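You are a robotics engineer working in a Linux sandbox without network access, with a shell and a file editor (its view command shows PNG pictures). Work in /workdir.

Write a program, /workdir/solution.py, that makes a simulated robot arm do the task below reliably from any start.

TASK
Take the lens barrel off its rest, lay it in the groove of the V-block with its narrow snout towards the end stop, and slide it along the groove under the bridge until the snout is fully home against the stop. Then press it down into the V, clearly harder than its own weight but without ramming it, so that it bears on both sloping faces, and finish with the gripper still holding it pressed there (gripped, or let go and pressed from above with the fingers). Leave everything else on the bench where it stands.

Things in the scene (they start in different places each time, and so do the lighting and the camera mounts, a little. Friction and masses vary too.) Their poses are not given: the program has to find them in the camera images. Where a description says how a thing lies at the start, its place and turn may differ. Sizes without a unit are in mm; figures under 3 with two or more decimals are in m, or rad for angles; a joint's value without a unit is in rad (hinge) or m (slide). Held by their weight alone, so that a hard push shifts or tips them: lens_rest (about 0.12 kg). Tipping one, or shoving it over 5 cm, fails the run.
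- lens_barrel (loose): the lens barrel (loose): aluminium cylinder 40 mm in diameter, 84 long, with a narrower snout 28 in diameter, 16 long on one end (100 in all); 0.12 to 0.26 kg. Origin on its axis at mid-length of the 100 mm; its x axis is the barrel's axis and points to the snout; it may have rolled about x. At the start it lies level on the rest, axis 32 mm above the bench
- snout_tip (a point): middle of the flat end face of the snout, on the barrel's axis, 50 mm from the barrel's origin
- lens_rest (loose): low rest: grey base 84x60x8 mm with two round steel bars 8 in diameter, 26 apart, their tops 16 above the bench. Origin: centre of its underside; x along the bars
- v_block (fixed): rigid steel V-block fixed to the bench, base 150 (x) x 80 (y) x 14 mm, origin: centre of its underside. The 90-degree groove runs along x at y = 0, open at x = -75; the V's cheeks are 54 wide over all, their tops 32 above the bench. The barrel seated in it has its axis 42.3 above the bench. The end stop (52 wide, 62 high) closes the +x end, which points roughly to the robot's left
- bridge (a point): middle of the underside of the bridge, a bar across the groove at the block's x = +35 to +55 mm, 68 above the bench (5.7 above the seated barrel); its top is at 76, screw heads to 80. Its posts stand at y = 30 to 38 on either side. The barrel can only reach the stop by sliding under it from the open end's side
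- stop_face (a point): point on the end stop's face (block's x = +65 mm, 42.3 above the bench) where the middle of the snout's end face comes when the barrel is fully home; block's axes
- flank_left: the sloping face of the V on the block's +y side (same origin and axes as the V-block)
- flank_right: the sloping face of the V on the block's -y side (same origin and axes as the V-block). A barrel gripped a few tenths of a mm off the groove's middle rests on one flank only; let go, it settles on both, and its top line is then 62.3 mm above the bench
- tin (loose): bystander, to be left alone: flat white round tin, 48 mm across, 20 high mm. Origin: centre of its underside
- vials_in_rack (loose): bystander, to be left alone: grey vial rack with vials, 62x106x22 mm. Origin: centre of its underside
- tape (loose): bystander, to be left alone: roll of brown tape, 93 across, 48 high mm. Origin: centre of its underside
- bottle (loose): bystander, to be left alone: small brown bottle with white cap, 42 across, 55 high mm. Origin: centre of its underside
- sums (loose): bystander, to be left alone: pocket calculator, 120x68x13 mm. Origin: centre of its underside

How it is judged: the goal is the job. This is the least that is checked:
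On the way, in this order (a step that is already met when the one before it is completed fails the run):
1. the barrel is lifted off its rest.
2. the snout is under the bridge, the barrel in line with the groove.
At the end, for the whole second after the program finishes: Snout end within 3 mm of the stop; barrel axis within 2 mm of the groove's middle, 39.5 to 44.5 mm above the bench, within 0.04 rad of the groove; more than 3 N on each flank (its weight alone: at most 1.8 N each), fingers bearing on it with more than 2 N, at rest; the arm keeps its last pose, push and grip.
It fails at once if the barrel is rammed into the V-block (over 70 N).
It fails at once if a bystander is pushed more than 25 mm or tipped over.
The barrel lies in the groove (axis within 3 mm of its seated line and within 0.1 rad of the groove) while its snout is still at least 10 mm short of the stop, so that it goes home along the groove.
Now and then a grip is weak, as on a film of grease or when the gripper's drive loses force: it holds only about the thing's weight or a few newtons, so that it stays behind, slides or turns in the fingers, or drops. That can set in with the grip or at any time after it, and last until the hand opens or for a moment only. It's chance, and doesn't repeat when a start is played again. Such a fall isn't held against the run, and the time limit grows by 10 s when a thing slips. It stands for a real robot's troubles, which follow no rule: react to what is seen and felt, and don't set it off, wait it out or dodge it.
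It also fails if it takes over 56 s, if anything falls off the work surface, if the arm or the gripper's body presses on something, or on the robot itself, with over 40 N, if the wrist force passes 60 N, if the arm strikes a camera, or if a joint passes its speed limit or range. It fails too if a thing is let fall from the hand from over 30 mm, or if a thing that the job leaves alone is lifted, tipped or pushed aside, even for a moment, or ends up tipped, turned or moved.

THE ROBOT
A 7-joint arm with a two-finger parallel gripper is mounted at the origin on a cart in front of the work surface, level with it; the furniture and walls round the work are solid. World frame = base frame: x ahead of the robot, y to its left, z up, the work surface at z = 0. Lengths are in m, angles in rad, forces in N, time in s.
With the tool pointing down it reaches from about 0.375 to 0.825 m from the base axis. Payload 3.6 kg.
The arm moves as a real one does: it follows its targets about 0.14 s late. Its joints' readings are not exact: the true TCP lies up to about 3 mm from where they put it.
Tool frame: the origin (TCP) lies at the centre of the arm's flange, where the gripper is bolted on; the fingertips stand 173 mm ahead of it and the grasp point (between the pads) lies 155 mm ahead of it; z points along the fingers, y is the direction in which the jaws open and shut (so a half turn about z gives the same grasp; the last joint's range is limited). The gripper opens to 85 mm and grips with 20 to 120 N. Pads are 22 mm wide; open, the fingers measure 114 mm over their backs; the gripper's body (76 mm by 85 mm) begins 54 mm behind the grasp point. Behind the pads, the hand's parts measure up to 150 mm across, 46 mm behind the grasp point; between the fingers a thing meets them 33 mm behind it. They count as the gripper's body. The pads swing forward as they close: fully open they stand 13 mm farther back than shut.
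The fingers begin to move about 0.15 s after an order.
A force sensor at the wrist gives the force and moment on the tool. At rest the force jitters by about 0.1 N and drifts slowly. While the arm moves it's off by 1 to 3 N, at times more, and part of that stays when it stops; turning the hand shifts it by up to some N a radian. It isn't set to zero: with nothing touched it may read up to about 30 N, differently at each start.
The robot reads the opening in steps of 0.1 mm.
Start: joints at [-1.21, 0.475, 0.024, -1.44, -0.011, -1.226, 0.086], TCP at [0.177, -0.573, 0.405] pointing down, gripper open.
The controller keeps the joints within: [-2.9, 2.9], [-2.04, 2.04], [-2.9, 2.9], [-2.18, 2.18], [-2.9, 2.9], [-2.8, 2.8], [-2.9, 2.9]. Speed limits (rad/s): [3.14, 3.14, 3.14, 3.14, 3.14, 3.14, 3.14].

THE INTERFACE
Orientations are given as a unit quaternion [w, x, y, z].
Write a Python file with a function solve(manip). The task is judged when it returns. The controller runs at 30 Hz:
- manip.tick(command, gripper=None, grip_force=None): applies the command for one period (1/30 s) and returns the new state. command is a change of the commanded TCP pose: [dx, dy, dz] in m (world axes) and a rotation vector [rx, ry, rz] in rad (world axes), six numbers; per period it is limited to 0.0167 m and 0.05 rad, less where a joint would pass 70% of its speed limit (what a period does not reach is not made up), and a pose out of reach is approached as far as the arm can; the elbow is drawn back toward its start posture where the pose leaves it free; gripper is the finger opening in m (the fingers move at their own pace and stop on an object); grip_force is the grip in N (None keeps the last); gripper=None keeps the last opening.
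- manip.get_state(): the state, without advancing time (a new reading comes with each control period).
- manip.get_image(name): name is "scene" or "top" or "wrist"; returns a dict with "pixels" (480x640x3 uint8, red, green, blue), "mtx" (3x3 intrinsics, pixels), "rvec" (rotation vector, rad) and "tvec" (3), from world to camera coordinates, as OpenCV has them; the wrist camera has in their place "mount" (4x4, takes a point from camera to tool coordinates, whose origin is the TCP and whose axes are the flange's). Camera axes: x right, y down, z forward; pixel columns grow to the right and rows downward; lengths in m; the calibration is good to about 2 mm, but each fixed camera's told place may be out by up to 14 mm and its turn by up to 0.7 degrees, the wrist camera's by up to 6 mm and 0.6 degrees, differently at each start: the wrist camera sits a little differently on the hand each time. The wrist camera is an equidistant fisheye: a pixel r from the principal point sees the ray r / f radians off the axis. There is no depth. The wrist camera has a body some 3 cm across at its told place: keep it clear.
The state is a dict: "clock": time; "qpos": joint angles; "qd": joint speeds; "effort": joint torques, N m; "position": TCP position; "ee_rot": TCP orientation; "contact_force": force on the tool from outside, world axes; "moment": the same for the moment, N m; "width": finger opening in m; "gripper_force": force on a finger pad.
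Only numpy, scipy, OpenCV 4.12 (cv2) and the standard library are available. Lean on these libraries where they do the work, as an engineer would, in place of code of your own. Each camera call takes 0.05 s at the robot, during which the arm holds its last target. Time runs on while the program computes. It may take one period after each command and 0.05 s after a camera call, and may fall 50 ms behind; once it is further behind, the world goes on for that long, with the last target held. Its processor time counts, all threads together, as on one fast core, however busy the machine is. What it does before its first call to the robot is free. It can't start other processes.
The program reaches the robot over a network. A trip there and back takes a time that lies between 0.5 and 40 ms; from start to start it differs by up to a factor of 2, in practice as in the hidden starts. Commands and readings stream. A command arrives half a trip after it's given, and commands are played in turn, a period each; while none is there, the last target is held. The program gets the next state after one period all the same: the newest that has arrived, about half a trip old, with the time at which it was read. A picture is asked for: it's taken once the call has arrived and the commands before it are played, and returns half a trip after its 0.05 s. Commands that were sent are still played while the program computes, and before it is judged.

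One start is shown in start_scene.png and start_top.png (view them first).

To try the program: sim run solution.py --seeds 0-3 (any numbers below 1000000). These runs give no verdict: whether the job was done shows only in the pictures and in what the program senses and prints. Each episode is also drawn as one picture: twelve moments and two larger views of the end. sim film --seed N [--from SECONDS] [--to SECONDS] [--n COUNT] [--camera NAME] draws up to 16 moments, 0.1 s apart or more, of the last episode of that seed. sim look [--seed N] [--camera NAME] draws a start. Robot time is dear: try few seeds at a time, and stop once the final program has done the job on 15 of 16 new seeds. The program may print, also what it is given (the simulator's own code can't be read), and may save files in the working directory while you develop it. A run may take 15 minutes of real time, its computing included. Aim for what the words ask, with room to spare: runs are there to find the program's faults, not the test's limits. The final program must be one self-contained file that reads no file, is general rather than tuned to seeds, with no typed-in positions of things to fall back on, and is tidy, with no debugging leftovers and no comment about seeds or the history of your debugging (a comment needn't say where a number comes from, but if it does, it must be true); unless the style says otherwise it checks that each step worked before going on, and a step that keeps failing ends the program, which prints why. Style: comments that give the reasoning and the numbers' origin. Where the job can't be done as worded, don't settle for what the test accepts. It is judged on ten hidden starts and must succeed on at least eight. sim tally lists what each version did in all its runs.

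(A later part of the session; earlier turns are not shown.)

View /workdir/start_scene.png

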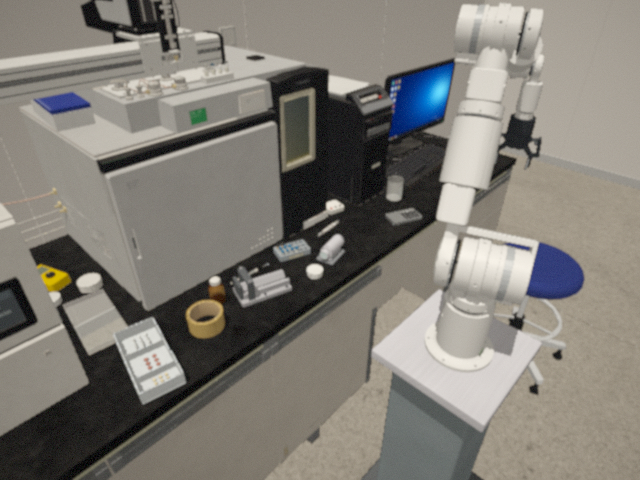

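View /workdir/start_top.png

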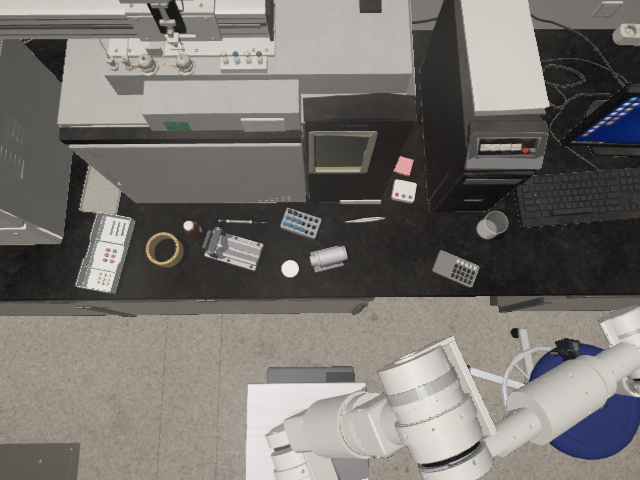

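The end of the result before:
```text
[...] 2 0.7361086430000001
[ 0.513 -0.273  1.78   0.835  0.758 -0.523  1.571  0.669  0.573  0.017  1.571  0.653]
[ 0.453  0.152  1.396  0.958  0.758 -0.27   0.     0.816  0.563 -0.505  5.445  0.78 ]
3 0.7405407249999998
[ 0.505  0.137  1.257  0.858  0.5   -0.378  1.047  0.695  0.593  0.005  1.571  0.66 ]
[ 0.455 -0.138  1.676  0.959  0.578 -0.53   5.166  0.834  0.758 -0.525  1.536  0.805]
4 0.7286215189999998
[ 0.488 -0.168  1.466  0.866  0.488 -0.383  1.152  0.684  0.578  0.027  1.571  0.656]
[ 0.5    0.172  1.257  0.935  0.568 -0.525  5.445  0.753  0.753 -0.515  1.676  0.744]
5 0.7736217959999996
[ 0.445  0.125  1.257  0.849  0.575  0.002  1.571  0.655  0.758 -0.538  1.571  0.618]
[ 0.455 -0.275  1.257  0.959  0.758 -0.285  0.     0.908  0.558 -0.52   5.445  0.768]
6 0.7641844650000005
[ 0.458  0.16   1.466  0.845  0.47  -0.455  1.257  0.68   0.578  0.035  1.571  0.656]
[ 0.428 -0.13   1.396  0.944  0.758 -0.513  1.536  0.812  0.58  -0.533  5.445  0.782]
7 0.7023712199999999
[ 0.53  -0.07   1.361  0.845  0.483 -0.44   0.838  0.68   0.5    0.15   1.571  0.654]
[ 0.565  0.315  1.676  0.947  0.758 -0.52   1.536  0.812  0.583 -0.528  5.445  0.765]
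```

```bash
cd /workdir; cat coarse.py > p1.py; cat >> p1.py <<'E'
import pickle
def down(yaw): return Rot.from_euler('z',yaw)*Rot.from_euler('x',np.pi)
class Arm:
    def __init__(s,m):
        s.m=m;s.s=m.get_state();s.p=s.s['position'].copy();s.R=Rot.from_quat(s.s['ee_rot'],scalar_first=True);x=s.R.apply([1,0,0]);s.yaw=np.arctan2(x[1],x[0]);s.log=[]
    def step(s,p,R,**k):
        s.s=s.m.tick(np.r_[p-s.p,(R*s.R.inv()).as_rotvec()],**k);s.p=p.copy();s.R=R;s.log.append((p.copy(),s.s))
    def wait(s,n,**k):
        for _ in range(n): s.step(s.p,s.R,**k)
    def go(s,p,yaw,v=.3):
        p=np.array(p,float);p0=s.p;y0=s.yaw
        n=int(30*max(np.linalg.norm(p-p0)/v,abs(yaw-y0)/1.2,.3)*1.57)
        for i in range(1,n+1):
            f=.5-.5*np.cos(np.pi*i/n);s.step(p0+f*(p-p0),down(y0+f*(yaw-y0)))
        s.yaw=yaw;s.wait(12)
        print('%.1f'%s.s['clock'],(s.s['position']-p)*1e3,(Rot.from_quat(s.s['ee_rot'],scalar_first=True)*s.R.inv()).as_rotvec(),s.s['qpos'],s.s['contact_force'])
def solve(m):
    np.set_printoptions(precision=3,suppress=True,linewidth=200)
    t=m.get_image('top');B,L=coarse(t);B=B[0];L=L[0]
    a=Arm(m);V=[]
    def snap(n): V.append((n,m.get_image('wrist'),m.get_state()))
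    snap('open');a.wait(30,gripper=0.0);snap('shut');print(a.s['width'],a.s['gripper_force'])
    a.go([.45,-.25,.36],0)
    a.go([B[0]-.04,B[1],.31],B[2]-1.57);snap('block')
    a.go([B[0],B[1],.31],B[2]-3.14);snap('block')
    a.go([B[0],B[1],.31],B[2]);snap('block')
    a.wait(1,gripper=.06)
    a.go([L[0],L[1],.31],L[2]);snap('barrel')
    a.go([L[0],L[1],.25],L[2]);snap('barrel')
    a.go([L[0],L[1],.31],L[2])
    a.go([B[0],B[1],.28],B[2]);snap('block')
    pickle.dump((t,B,L,V,a.log),open('d/w_%d.pkl'%(abs(B[1])*1000),'wb'))
E
sim run p1.py --seeds 1-3; ls d pics
```

```text
seed 1: ran (21.24 s, 0.79 s of it while the program computed)
  peaks (forces smoothed over 0.04 s; joint_speed as a share of its limit): {'wrist_N': 1.51, 'joint_speed': 0.36}
  printed:
    0.0 0.0
    4.6 [-1.171 -0.132  0.248] [-0.005  0.002 -0.001] [-0.586  0.326  0.217 -1.793 -0.087 -1.031 -0.334] [ 2.768 -7.805 -5.246]
    5.5 [-0.64   0.118  0.572] [-0.005 -0.001 -0.   ] [-0.573  0.44   0.183 -1.765 -0.101 -0.943 -0.557] [ 2.98  -7.154 -5.295]
    8.0 [ 0.291  0.002 -0.791] [ 0.001  0.006 -0.002] [-0.303  0.567 -0.159 -1.58   0.099 -1.008  0.87 ] [  1.675 -11.155  -4.708]
    12.6 [-1.384  0.156  1.374] [-0.002 -0.005 -0.001] [-0.618  0.486  0.293 -1.69  -0.162 -0.984 -2.047] [-1.459 -5.972 -5.12 ]
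    15.3 [-1.15   0.161  0.342] [-0.002 -0.004 -0.002] [ 0.347  0.337  0.096 -1.931 -0.046 -0.872 -0.927] [-0.321 -5.952 -5.34 ]
    16.3 [-0.049 -1.64   0.734] [-0.002 -0.005 -0.005] [ 0.387  0.437  0.042 -1.978 -0.032 -0.723 -0.942] [-0.382 -5.743 -5.011]
    17.2 [-1.753  1.671 -0.634] [-0.003 -0.002  0.003] [ 0.418  0.353  0.011 -1.914 -0.01  -0.874 -0.964] [-0.627 -5.554 -5.416]
    19.9 [-1.213 -0.288  0.476] [-0.    -0.005 -0.002] [-0.413  0.562  0.002 -1.653  0.001 -0.922 -2.19 ] [-1.578 -6.312 -5.101]
seed 2: ran (22.57 s, 0.8 s of it while the program computed)
  peaks (forces smoothed over 0.04 s; joint_speed as a share of its limit): {'wrist_N': 1.96, 'joint_speed': 0.36}
  printed:
    0.0 0.0
    4.6 [-1.168 -0.14   0.252] [-0.005  0.002 -0.001] [-0.586  0.326  0.216 -1.793 -0.087 -1.031 -0.334] [ -0.491  -3.107 -16.846]
    7.4 [-0.939 -0.146  0.345] [-0.004  0.002 -0.002] [ 0.432  0.356  0.147 -1.901 -0.069 -0.894  0.824] [ -0.831  -3.309 -16.955]
    9.9 [-0.281  0.981 -0.682] [ 0.001  0.006 -0.001] [ 0.643  0.485 -0.19  -1.726  0.114 -0.946  2.187] [ -1.02   -5.006 -17.044]
    14.5 [-1.409  0.227  0.967] [-0.002 -0.005  0.   ] [ 0.326  0.403  0.242 -1.827 -0.124 -0.924 -0.737] [ -1.999  -3.361 -17.032]
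    17.0 [-1.13  -0.148  0.329] [-0.003 -0.003 -0.002] [-0.2    0.465 -0.022 -1.732  0.009 -0.941 -1.34 ] [ -1.645  -3.208 -17.077]
    17.9 [-0.714 -0.294  0.794] [-0.003 -0.005 -0.002] [-0.196  0.546 -0.028 -1.784  0.016 -0.806 -1.346] [ -2.051  -2.844 -16.874]
    18.8 [-0.907  1.126 -0.688] [-0.002 -0.002  0.001] [-0.191  0.468 -0.031 -1.731  0.015 -0.941 -1.344] [ -1.496  -2.917 -16.903]
    21.2 [-0.874 -0.106  0.356] [-0.003 -0.005 -0.001] [ 0.477  0.471  0.042 -1.814 -0.031 -0.855 -0.825] [ -2.168  -2.947 -17.063]
seed 3: ran (19.62 s, 0.82 s of it while the program computed)
  peaks (forces smoothed over 0.04 s; joint_speed as a share of its limit): {'wrist_N': 3.56, 'joint_speed': 0.36}
  printed:
    0.0 0.0
    4.7 [-1.176 -0.135  0.255] [-0.005  0.002 -0.001] [-0.586  0.326  0.217 -1.793 -0.087 -1.031 -0.334] [ 4.137 -0.075  0.423]
    5.5 [-0.929 -0.12   0.579] [-0.005  0.002 -0.001] [-0.406  0.337  0.166 -1.93  -0.078 -0.881 -0.304] [ 4.72  -0.202  0.107]
    8.0 [-0.205  0.4   -0.702] [ 0.001  0.006 -0.001] [-0.123  0.468 -0.18  -1.752  0.1   -0.937  1.122] [ 5.579 -0.166  0.317]
    12.6 [-1.375 -0.24   0.905] [-0.002 -0.005 -0.001] [-0.438  0.389  0.239 -1.848 -0.114 -0.912 -1.821] [ 4.114 -1.629 -0.012]
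    14.5 [-0.951  0.54   0.306] [-0.002 -0.005 -0.001] [ 0.185  0.399  0.114 -1.833 -0.06  -0.908 -1.068] [ 3.883 -1.036  0.103]
    15.5 [-0.524 -0.922  0.739] [-0.002 -0.005 -0.003] [ 0.224  0.491  0.06  -1.879 -0.046 -0.769 -1.083] [ 4.211 -1.051  0.158]
    16.4 [-1.127 -0.226 -0.644] [-0.003 -0.002 -0.002] [ 0.245  0.413  0.033 -1.816 -0.021 -0.911 -1.106] [ 3.66  -0.945  0.483]
    18.2 [-1.286 -0.31   0.827] [-0.001 -0.005 -0.001] [-0.252  0.465 -0.006 -1.825  0.004 -0.846 -1.934] [ 4.431 -1.511  0.293]
seed 1 drawn, picture: /workdir/pics/film_11_1.png
seed 2 drawn, picture: /workdir/pics/film_11_2.png
seed 3 drawn, picture: /workdir/pics/film_11_3.png
3 run
d:
s0.pkl
s1.pkl
s2.pkl
s3.pkl
s4.pkl
s5.pkl
s6.pkl
s7.pkl
w_175.pkl
w_214.pkl
w_272.pkl

pics:
film_11_1.png
film_11_2.png
film_11_3.png
look_1.png
look_2.png
look_3.png
look_4.png
look_5.png
look_6.png
look_7.png
```

```bash
cd /workdir; python3 -c "
import pickle,cv2,numpy as np
t,B,L,V,log=pickle.load(open('d/w_214.pkl','rb'))
ims=[v[1]['pixels'][...,::-1] for v in V]
ims.append(pickle.load(open('d/w_272.pkl','rb'))[3][-1][1]['pixels'][...,::-1])
cv2.imwrite('m.png',np.vstack([np.hstack(ims[i:i+3]) for i in (0,3,6)]))"
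```

View /workdir/m.png

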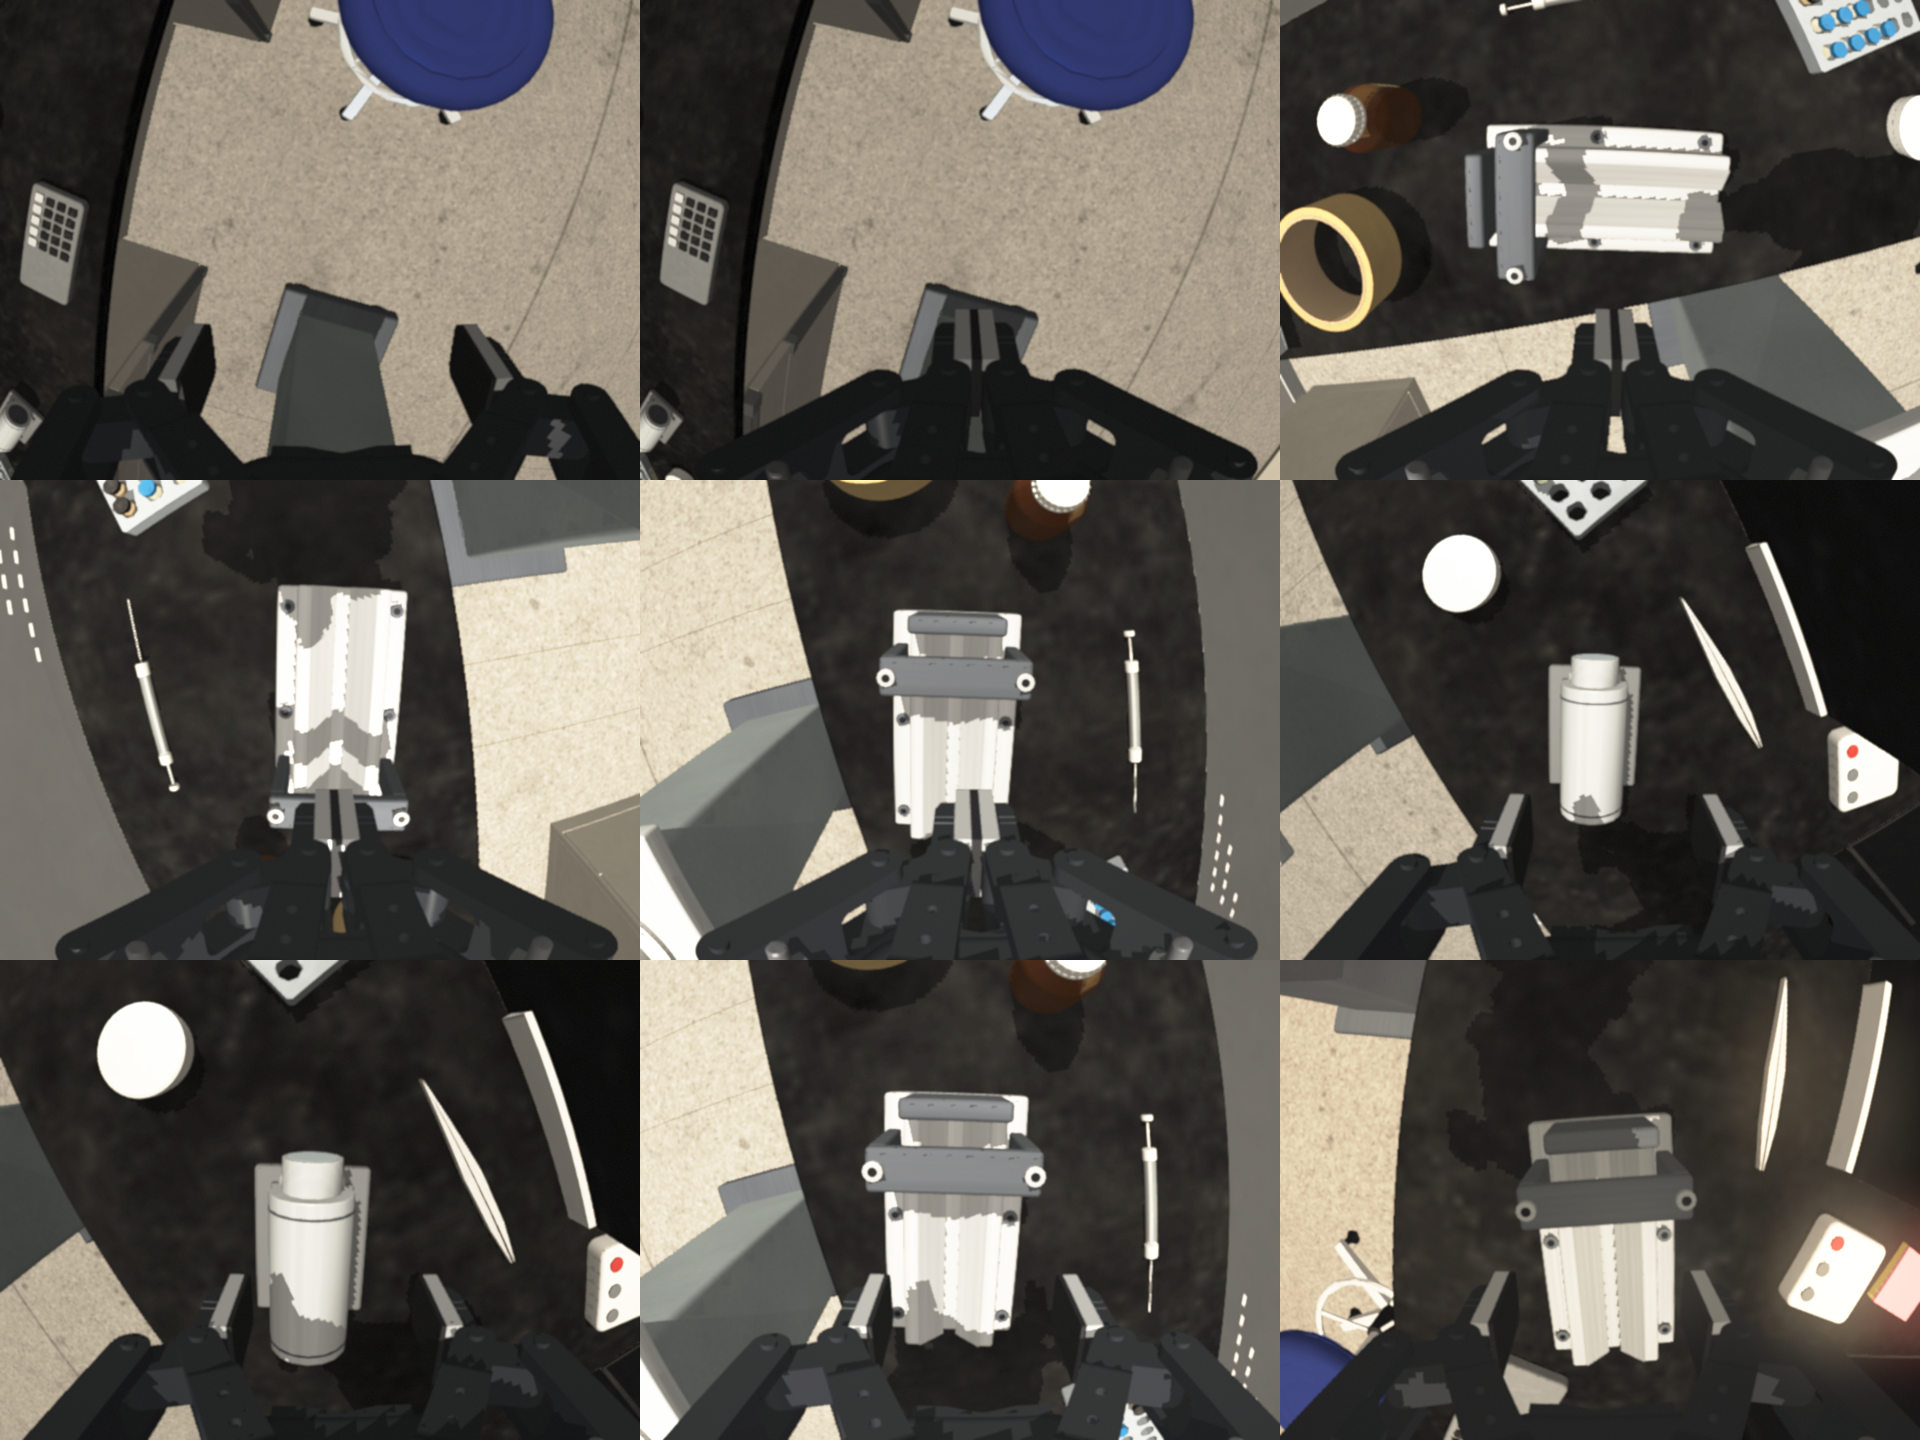

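```bash
cd /workdir; cat > head.py <<'E'
"""Lay the lens barrel in the V-block, slide it home and hold it pressed down.

The top camera says roughly where things are. The wrist camera then fits their
outlines, and learns its own place on the hand from seeing the block with the
hand turned three ways. Seating, the end stop and the press are felt at the
wrist. Units are m, rad, N and s.
"""
import cv2
import numpy as np
from scipy.ndimage import map_coordinates
from scipy.optimize import least_squares
from scipy.spatial.transform import Rotation

cv2.setNumThreads(1)  # all threads' time counts, so more of them gain nothing

# Sizes from the task description.
BODY_R, SNOUT_R = 0.020, 0.014
HALF_LENGTH, SHOULDER_X = 0.050, 0.034
REST_Z, SEAT_Z = 0.032, 0.0423      # the barrel's axis on the rest and in the V
BRIDGE_X, STOP_X = 0.035, 0.065     # near faces, along the block's x
FINGER_LENGTH, PAD_HALF_WIDTH = 0.173, 0.011
UP = np.array([0.0, 0.0, 1.0])


class StepFailed(Exception):
    """A step did not have the effect it should; the message says how."""


def heading(yaw, pitch=0.0):
    """Unit vector at a yaw, raised by a pitch (numbers or arrays of them)."""
    yaw, pitch = np.broadcast_arrays(yaw, pitch)
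    return np.stack([np.cos(yaw) * np.cos(pitch), np.sin(yaw) * np.cos(pitch), np.sin(pitch)], -1)


def unit(v):
    return v / (np.linalg.norm(v, axis=-1, keepdims=True) + 1e-12)


def grid(*axes):
    """Every combination of the axes' values, one per row."""
    return np.stack(np.meshgrid(*axes, indexing="ij"), -1).reshape(-1, len(axes))


def wrap(angle):
    return (angle + np.pi) % (2 * np.pi) - np.pi


E
cat > vision.py <<'E'
# ------------------------------------------------------------------ pictures

class View:
    """A grey pinhole picture, with its camera at `eye` and turned by `axes`."""

    def project(self, points):
        cam = (points - self.eye) @ self.axes
        return cam[..., :2] / np.maximum(cam[..., 2:], 0.01) * self.mtx[0, 0] + self.mtx[:2, 2]

    def silhouette(self, solids):
        """Mask of convex solids, each given by its corners."""
        mask = np.zeros(self.grey.shape, np.uint8)
        for corners in solids:
            hull = cv2.convexHull(np.round(self.project(corners) * 16).astype(np.int32))
            cv2.fillConvexPoly(mask, hull, 1, shift=4)
        return mask


class TopView(View):
    def __init__(self, shot):
        # The darkest channel dims coloured things and leaves bare metal bright.
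        self.grey = shot["pixels"].min(2).astype(np.float32)
        self.mtx = shot["mtx"]
        self.axes = Rotation.from_rotvec(shot["rvec"]).as_matrix().T
        self.eye = -self.axes @ shot["tvec"]


class WristView(View):
    SIZE = (800, 560)  # holds nearly all of the fisheye picture once straightened

    def __init__(self, shot, state, mount_error):
        self.mtx = np.array(shot["mtx"])
        self.mtx[:2, 2] = np.array(self.SIZE) / 2
        maps = cv2.fisheye.initUndistortRectifyMap(
            shot["mtx"], np.zeros(4), np.eye(3), self.mtx, self.SIZE, cv2.CV_32FC1)
        grey = cv2.cvtColor(shot["pixels"], cv2.COLOR_RGB2GRAY).astype(np.float32)
        self.grey = cv2.remap(grey, *maps, cv2.INTER_LINEAR, borderMode=cv2.BORDER_REPLICATE)
        smooth = cv2.GaussianBlur(self.grey, (0, 0), 0.7)
        self.slope = [cv2.Sobel(smooth, -1, dx, 1 - dx, scale=1 / 8) for dx in (1, 0)]
        self.mount = shot["mount"]
        self.tcp = state["position"]
        self.tool = Rotation.from_quat(state["ee_rot"], scalar_first=True).as_matrix()
        self.place_camera(mount_error)

        # Pads and links, boxed in with some mm to spare, hide what is behind them.
        gap = state["width"] / 2
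        boxes = [grid([-x, x], side * np.array(y), z) for side in (-1, 1) for x, y, z in (
            (0.016, (gap - 0.003, gap + 0.020), (0.125, 0.176)),
            (0.024, (max(gap - 0.012, 0), 0.078), (0.090, 0.135)))]
        hand = self.silhouette([box @ self.tool.T + self.tcp for box in boxes])
        framed = cv2.remap(np.ones(grey.shape, np.uint8), *maps, cv2.INTER_NEAREST)
        self.clear = cv2.erode(framed & (1 - hand), np.ones((5, 5)), borderValue=0)

    def place_camera(self, mount_error):
        """mount_error: shift (3) and turn (3) of the camera from its told mount."""
        turn = Rotation.from_rotvec(mount_error[3:]).as_matrix()
        self.axes = self.tool @ turn @ self.mount[:3, :3]
        self.eye = self.tcp + self.tool @ (self.mount[:3, 3] + mount_error[:3])

    def project_outline(self, points, tangents):
        """Pixels of points on an outline, and the outline's normals there."""
        pixels = self.project(points)
        along = unit(self.project(points + 1e-3 * tangents) - pixels)
        return pixels, along[..., ::-1] * [1, -1]

    def find_edges(self, pixels, normals, reach, darker_outside):
        """The best edge within `reach` pixels along each normal, and where there is one."""
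        steps = np.arange(-reach, reach + 0.1, 0.25)
        line = pixels[:, None] + steps[:, None] * normals[:, None]
        rise = sum(sample(self.slope[k], line) * normals[:, k, None] for k in (0, 1))
        strength = -rise if darker_outside else np.abs(rise)
        strength = cv2.blur(strength, (5, 1))  # puts the peaks between the pixels
        peak = np.zeros(strength.shape, bool)
        peak[:, 1:-1] = (strength[:, 1:-1] >= strength[:, :-2]) & (strength[:, 1:-1] > strength[:, 2:])
        merit = peak * (strength > EDGE_SLOPE) * strength * np.exp(-(steps / reach) ** 2)
        found = (merit.max(1) > 0) & sample(self.clear, line, 0).all(1)
        return pixels + steps[merit.argmax(1), None] * normals, found


EDGE_SLOPE = 2.5  # grey levels per pixel: more than noise and the bench's mottling give


def sample(image, pixels, order=1):
    return map_coordinates(image, [pixels[..., 1], pixels[..., 0]], order=order)


# -------------------------------------------------------------- rough search

CELL = 0.0025  # about one pixel of the top camera on the bench


def block_pattern(x, y):
    """Brightness from above, and where it counts: bright steel, darker bridge and stop."""
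    inside = (abs(x) < 0.075) & (abs(y) < 0.040)
    return inside * np.where(x > BRIDGE_X, 0.55, 1.0), (abs(x) < 0.087) & (abs(y) < 0.052)


def barrel_pattern(x, y):
    """As block_pattern. The strips where the rest may show beside it don't count."""
    radius = np.where(x > SHOULDER_X, SNOUT_R, BODY_R)
    inside = (abs(x) < HALF_LENGTH) & (abs(y) < radius)
    shading = 0.55 + 0.45 * np.sqrt(np.clip(1 - (y / radius) ** 2, 0, 1))
    rest = ~inside & (abs(x) < 0.044) & (abs(y) < 0.036)
    return inside * shading, (abs(x) < 0.060) & (abs(y) < 0.044) & ~rest


def search(view, pattern, height, low, high, yaws, count=1):
    """Best matches (x, y, yaw, correlation) of a pattern in a plan of the area low..high."""
    xs, ys = (np.arange(a, b, CELL) for a, b in zip(low, high))
    pixels = view.project(grid(xs, ys, [height]))
    plan = sample(view.grey, pixels).reshape(len(xs), len(ys))
    u, v = np.mgrid[-41:42, -41:42] * CELL  # holds the larger pattern at any turn
    scores = []
    for yaw in yaws:
        look, counts = pattern(u * np.cos(yaw) + v * np.sin(yaw), v * np.cos(yaw) - u * np.sin(yaw))
        weight = counts / counts.sum()
        look = look - (look * weight).sum()
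        kernel = look * weight / np.sqrt((look ** 2 * weight).sum())
        variance = cv2.filter2D(plan ** 2, -1, weight) - cv2.filter2D(plan, -1, weight) ** 2
        # A floor of 15 grey levels keeps the bare bench from matching anything.
        scores.append(cv2.filter2D(plan, -1, kernel) / np.sqrt(np.maximum(variance, 0) + 15 ** 2))
    best, turn = np.max(scores, 0), np.argmax(scores, 0)
    matches = []
    for _ in range(count):
        _, score, _, (j, i) = cv2.minMaxLoc(best)
        matches.append(np.array([xs[i], ys[j], yaws[turn[i, j]], score]))
        cv2.circle(best, (j, i), round(0.04 / CELL), -1, -1)
    return matches


# ---------------------------------------------- the block: pose (x, y, yaw)

def block_solids():
    """The block as six-faced solids, in its own axes, corners in grid() order."""
    solids = [grid([-75, 75], [-40, 40], [0, 14]),      # base
              grid([65, 75], [-26, 26], [14, 62]),      # end stop
              grid([35, 55], [-38, 38], [68, 76])]      # bridge
    for side in (-1, 1):
        solids.append(grid([35, 55], [30 * side, 38 * side], [14, 68]))     # post
        solids.append(np.array([(x, y * side, z) for x in (-75, 65)         # cheek
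                                for y, z in ((0, 14), (18, 32), (27, 14), (27, 32))]))
    return np.array(solids) / 1000


def on_block(block, points):
    """World coordinates of points given in the block's axes."""
    return np.asarray(points) @ Rotation.from_euler("z", block[2]).as_matrix().T + [*block[:2], 0]


def block_outline(view, block):
    """Points of the block seen against the bench, their pixels and outward normals."""
    solids = block_solids()
    edges = [(s[i], s[i | bit]) for s in solids for i in range(8) for bit in (1, 2, 4) if not i & bit]
    runs = [np.linspace(a, b, int(np.linalg.norm(b - a) / 0.003) + 1)[1:-1] for a, b in edges]
    points = np.vstack(runs)
    tangents = np.repeat([unit(b - a) for a, b in edges], [len(run) for run in runs], 0)
    pixels, normals = view.project_outline(on_block(block, points), on_block([0, 0, block[2]], tangents))
    mask = view.silhouette(on_block(block, solids))
    ahead, behind = (sample(mask, pixels + d * normals, 0).astype(int) for d in (2, -2))
    keep = (ahead != behind) & (sample(view.clear, pixels, 0) > 0)
    return points[keep], pixels[keep], (normals * (behind - ahead)[:, None])[keep]


def fit_block(views, guesses):
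    """Fit the block's pose and the camera's mount error to the outlines in all views.

    Returns them and the share of the outline that lies on an edge in the pictures.
    """
    def match(view, block, reach):
        points, pixels, normals = block_outline(view, block)
        edges, found = view.find_edges(pixels, normals, reach, darker_outside=True)
        return points[found], edges[found], normals[found], len(points)

    def misses(block, view, matched):
        points, edges, normals, _ = matched
        return ((view.project(on_block(block, points)) - edges) * normals).sum(1)

    # Each view alone first: until the mount is known they disagree by several mm.
    matches = []
    for view, block in zip(views, guesses):
        for reach in (12, 7):
            block = least_squares(misses, block, args=(view, match(view, block, reach)),
                                  loss="soft_l1", x_scale=[1e-3, 1e-3, 1e-2], ftol=1e-3).x
        matches.append(match(view, block, 6))

    def all_misses(x):
        """x: block (3), mount error (6), and how far glare swells the outline (pixels)."""
        for view in views:
            view.place_camera(x[3:9])
        outline = [misses(x[:3], view, matched) + x[9] for view, matched in zip(views, matches)]
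        # The pull toward the told mount settles only what the pictures leave open.
        return np.concatenate(outline + [x[3:6] / 0.002, x[6:9] / 0.002, x[9:] / 0.5])

    x = np.r_[block, np.zeros(7)]
    for _ in range(2):
        x = least_squares(all_misses, x, loss="soft_l1", x_scale="jac", ftol=1e-4).x
        all_misses(x)
        matches = [match(view, x[:3], 3) for view in views]
    agreeing = (abs(all_misses(x)[:-7]) < 1.5).sum()
    return x[:3], x[3:9], agreeing / max(sum(matched[3] for matched in matches), 1)


# ------------------------------------ the barrel: pose (x, y, z, yaw, pitch)

def barrel_outline(view, poses):
    """Pixels and normals of the barrel's outline, for one pose or rows of poses."""
    centre, axis = poses[..., None, :3], heading(poses[..., None, 3], poses[..., None, 4])
    to_eye = view.eye - centre
    eye_x = (to_eye * axis).sum(-1, keepdims=True)
    eye_r = np.linalg.norm(to_eye - eye_x * axis, axis=-1, keepdims=True)
    front = (to_eye - eye_x * axis) / eye_r
    side = np.cross(axis, front)
    points, tangents = [], []
    for radius, xs in ((BODY_R, np.linspace(-0.046, 0.030, 16)), (SNOUT_R, np.linspace(0.040, 0.048, 5))):
        graze = np.arccos(np.minimum(radius / eye_r, 1))  # where the line of sight touches
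        for angle in (-graze, graze):
            points.append(centre + xs[:, None] * axis + radius * (np.cos(angle) * front + np.sin(angle) * side))
            tangents.append(np.broadcast_to(axis, points[-1].shape))
    arc, corners = np.linspace(-1.2, 1.2, 14), np.array([-1.3, -1.15, -1.0, 1.0, 1.15, 1.3])
    for x, radius, angles in ((-HALF_LENGTH, BODY_R, arc), (SHOULDER_X, BODY_R, corners), (HALF_LENGTH, SNOUT_R, arc)):
        # Of an end face in sight the far rim is the outline, of a hidden one the near rim.
        angle = angles[:, None] + np.pi * ((eye_x - x) * x > 0)
        points.append(centre + x * axis + radius * (np.cos(angle) * front + np.sin(angle) * side))
        tangents.append(np.cos(angle) * side - np.sin(angle) * front)
    return view.project_outline(np.concatenate(points, -2), np.concatenate(tangents, -2))


def likeliest_barrel(views, poses):
    """The pose with most of its outline on edges that run the same way."""
    score = np.zeros(len(poses))
    for view in views:
        pixels, normals = barrel_outline(view, poses)
        du, dv = (sample(cv2.GaussianBlur(s, (0, 0), 1.5) * view.clear, pixels, 0) for s in view.slope)
        across = du * normals[..., 0] + dv * normals[..., 1]
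        score += ((across ** 2 / (du ** 2 + dv ** 2 + EDGE_SLOPE ** 2)) ** 2).sum(1)
    return poses[score.argmax()]


def fit_barrel(views, pose_of, start, spread):
    """Fit pose_of(x) to the edges, x being about `spread` from `start`.

    Returns the pose and the share of its visible outline that lies on an edge.
    """
    def misses(x, matches):
        return np.concatenate([((barrel_outline(view, pose_of(x))[0] - edges) * normals).sum(1)[found]
                               for view, normals, edges, found in matches] + [(x - start) / spread])

    x = start
    for reach in (6, 4, 3):
        matches, visible = [], 0
        for view in views:
            pixels, normals = barrel_outline(view, pose_of(x))
            matches.append((view, normals, *view.find_edges(pixels, normals, reach, darker_outside=False)))
            visible += int(sample(view.clear, pixels, 0).sum())
        x = least_squares(misses, x, args=(matches,), loss="cauchy", x_scale=spread, ftol=1e-3).x
    return pose_of(x), (abs(misses(x, matches)[:-len(x)]) < 2).sum() / max(visible, 30)


def find_block(views, rough):
    """Pose of the block, mount error and quality of fit, from wrist views of it."""
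    yaws = rough[2] + np.radians(np.arange(-9, 10, 3))
    guesses = [search(view, block_pattern, 0.016, rough[:2] - 0.13, rough[:2] + 0.13, yaws)[0][:3]
               for view in views]
    return fit_block(views, guesses)


def find_barrel(views, rough, heights, pitches):
    """Pose of a lying barrel and quality of fit, from wrist views and a rough (x, y, yaw)."""
    yaws = (rough[2] + np.radians(grid([0, 180], np.arange(-12, 13, 3)).sum(1)))
    x, y, yaw, _ = search(views[0], barrel_pattern, REST_Z, rough[:2] - 0.09, rough[:2] + 0.09, yaws)[0]
    # At another height than the plan's, it lies along the same line of sight.
    sight = np.array([x, y, REST_Z]) - views[0].eye
    shifts = np.linspace(-0.003, 0.003, 5)
    poses = grid(x + shifts, y + shifts, heights, yaw + np.linspace(-0.06, 0.06, 5), pitches)
    poses[:, :2] += (poses[:, 2:3] - REST_Z) * sight[:2] / sight[2]
    spread = [0.003, 0.003, 0.003, 0.05, 0.05] if len(heights) > 1 else [0.003, 0.003, 0.0003, 0.05, 0.001]
    return fit_barrel(views, lambda pose: pose, likeliest_barrel(views, poses), np.array(spread))


E
cat > t1.py <<'E'
exec(open('head.py').read()+open('vision.py').read())
import pickle,time,glob
np.set_printoptions(precision=4,suppress=True,linewidth=200)
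def draw(v,px):
    im=cv2.resize(cv2.cvtColor((v.grey*(.6+.4*v.clear)).astype('u1'),cv2.COLOR_GRAY2BGR),None,fx=2,fy=2)
    for p in px: cv2.circle(im,tuple(np.round(p*2+.5).astype(int).tolist()),1,(0,0,255),-1)
    c=(px.max(0)+px.min(0));return cv2.getRectSubPix(im,(500,560),(int(c[0])+.5,int(c[1])+.5))
rows=[]
for f in sorted(glob.glob('d/w_*')):
    t,B,L,V,log=pickle.load(open(f,'rb'))
    t0=time.process_time()
    vs=[WristView(v[1],v[2],np.zeros(6)) for v in V if v[0]=='block']
    b,me,q=find_block(vs[:3],B);print(B,b,me,q,time.process_time()-t0)
    row=[draw(v,block_outline(v,b)[1]) for v in vs[:3:2]]
    for sub in ([0,2],[1,2],[0,1,2,3]):
        for v in vs:v.place_camera(np.zeros(6))
        print('  ',sub,*find_block([vs[i] for i in sub],B))
    ws=[WristView(v[1],v[2],me) for v in V if v[0]=='barrel']
    for w in ws:
        t0=time.process_time();p,q=find_barrel([w],L,[REST_Z],[0]);print(L,p,q,time.process_time()-t0);row.append(draw(w,barrel_outline(w,p)[0]))
    t0=time.process_time();print(find_barrel(ws,L,np.arange(.02,.065,.004),np.linspace(-.4,.4,7)),time.process_time()-t0)
    rows.append(np.hstack(row))
cv2.imwrite('m.png',np.vstack(rows))
E
OMP_NUM_THREADS=1 python3 t1.py
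```

View /workdir/m.png

```text
[ 0.49   -0.175   1.6755  0.8286] [ 0.491  -0.1638  1.6217] [-0.0002 -0.0011 -0.0012 -0.0026  0.004   0.0029] 0.910873440285205 0.18913228399999998
   [0, 2] [ 0.4908 -0.1632  1.6227] [ 0.0009 -0.0014 -0.0007 -0.0014 -0.0002  0.0001] 0.9387254901960784
   [1, 2] [ 0.4913 -0.1637  1.6248] [ 0.0004 -0.001  -0.0009 -0.0015 -0.0002  0.0001] 0.946843853820598
   [0, 1, 2, 3] [ 0.4915 -0.1646  1.6011] [ 0.0018  0.0008 -0.001  -0.0013 -0.0014  0.0218] 0.7741935483870968
[0.5075 0.0925 1.3963 0.9508] [0.503  0.0898 0.032  1.3346 0.    ] 0.5263157894736842 0.0665312360000001
[0.5075 0.0925 1.3963 0.9508] [0.5013 0.0843 0.032  4.4803 0.    ] 0.5263157894736842 0.06820910599999996
(array([0.5052, 0.1002, 0.0338, 1.3354, 0.0271]), np.float64(0.9473684210526315)) 0.486158517
[0.4825 0.215  1.3614 0.8129] [0.4713 0.21   1.327 ] [ 0.0062 -0.0008 -0.01    0.0023 -0.0033 -0.0014] 0.71875 0.279509647
   [0, 2] [0.3464 0.2139 1.3262] [-0.1182  0.0203 -0.0033  0.0027 -0.0019  0.    ] 0.542997542997543
   [1, 2] [0.4058 0.2775 1.3415] [-0.0438  0.0757 -0.0235  0.0001 -0.0014 -0.0002] 0.1246684350132626
   [0, 1, 2, 3] [0.4721 0.2096 1.3279] [ 0.0069 -0.003  -0.0039 -0.0025 -0.0065 -0.0018] 0.8098859315589354
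[ 0.5175 -0.16    1.117   0.9546] [ 0.5045 -0.1686  0.0317  1.0823 -0.    ] 0.8421052631578947 0.067570656
[ 0.5175 -0.16    1.117   0.9546] [ 0.5059 -0.1653  0.032   1.0899 -0.0001] 0.9696969696969697 0.0646421450000001
(array([ 0.5059, -0.1657,  0.0294,  1.0917,  0.0121]), np.float64(0.9647887323943662)) 0.34130580099999985
[ 0.5125 -0.2725  1.7802  0.8351] [ 0.5221 -0.2936  1.8088] [ 0.004   0.0056 -0.0006 -0.0032 -0.005   0.0398] 0.925 0.17643766700000008
   [0, 2] [ 0.524  -0.2927  1.8483] [ 0.0035  0.0036 -0.0007 -0.0042 -0.0008 -0.0001] 0.9316939890710383
   [1, 2] [ 0.5229 -0.2933  1.8486] [ 0.0038  0.0026 -0.0014 -0.0032 -0.0028 -0.0001] 0.9296875
   [0, 1, 2, 3] [ 0.522  -0.2939  1.8046] [ 0.0044  0.0062 -0.0001 -0.0025 -0.0064  0.0443] 0.8923766816143498
[0.4525 0.1525 1.3963 0.9583] [0.4615 0.1269 0.032  4.4179 0.    ] 0.5921052631578947 0.07278453800000007
[0.4525 0.1525 1.3963 0.9583] [0.4564 0.1162 0.0306 4.5127 0.    ] 0.5 0.06817310700000023
(array([ 0.4562,  0.1152,  0.0231,  4.5079, -0.128 ]), np.float64(0.5197368421052632)) 0.44131549999999997
```

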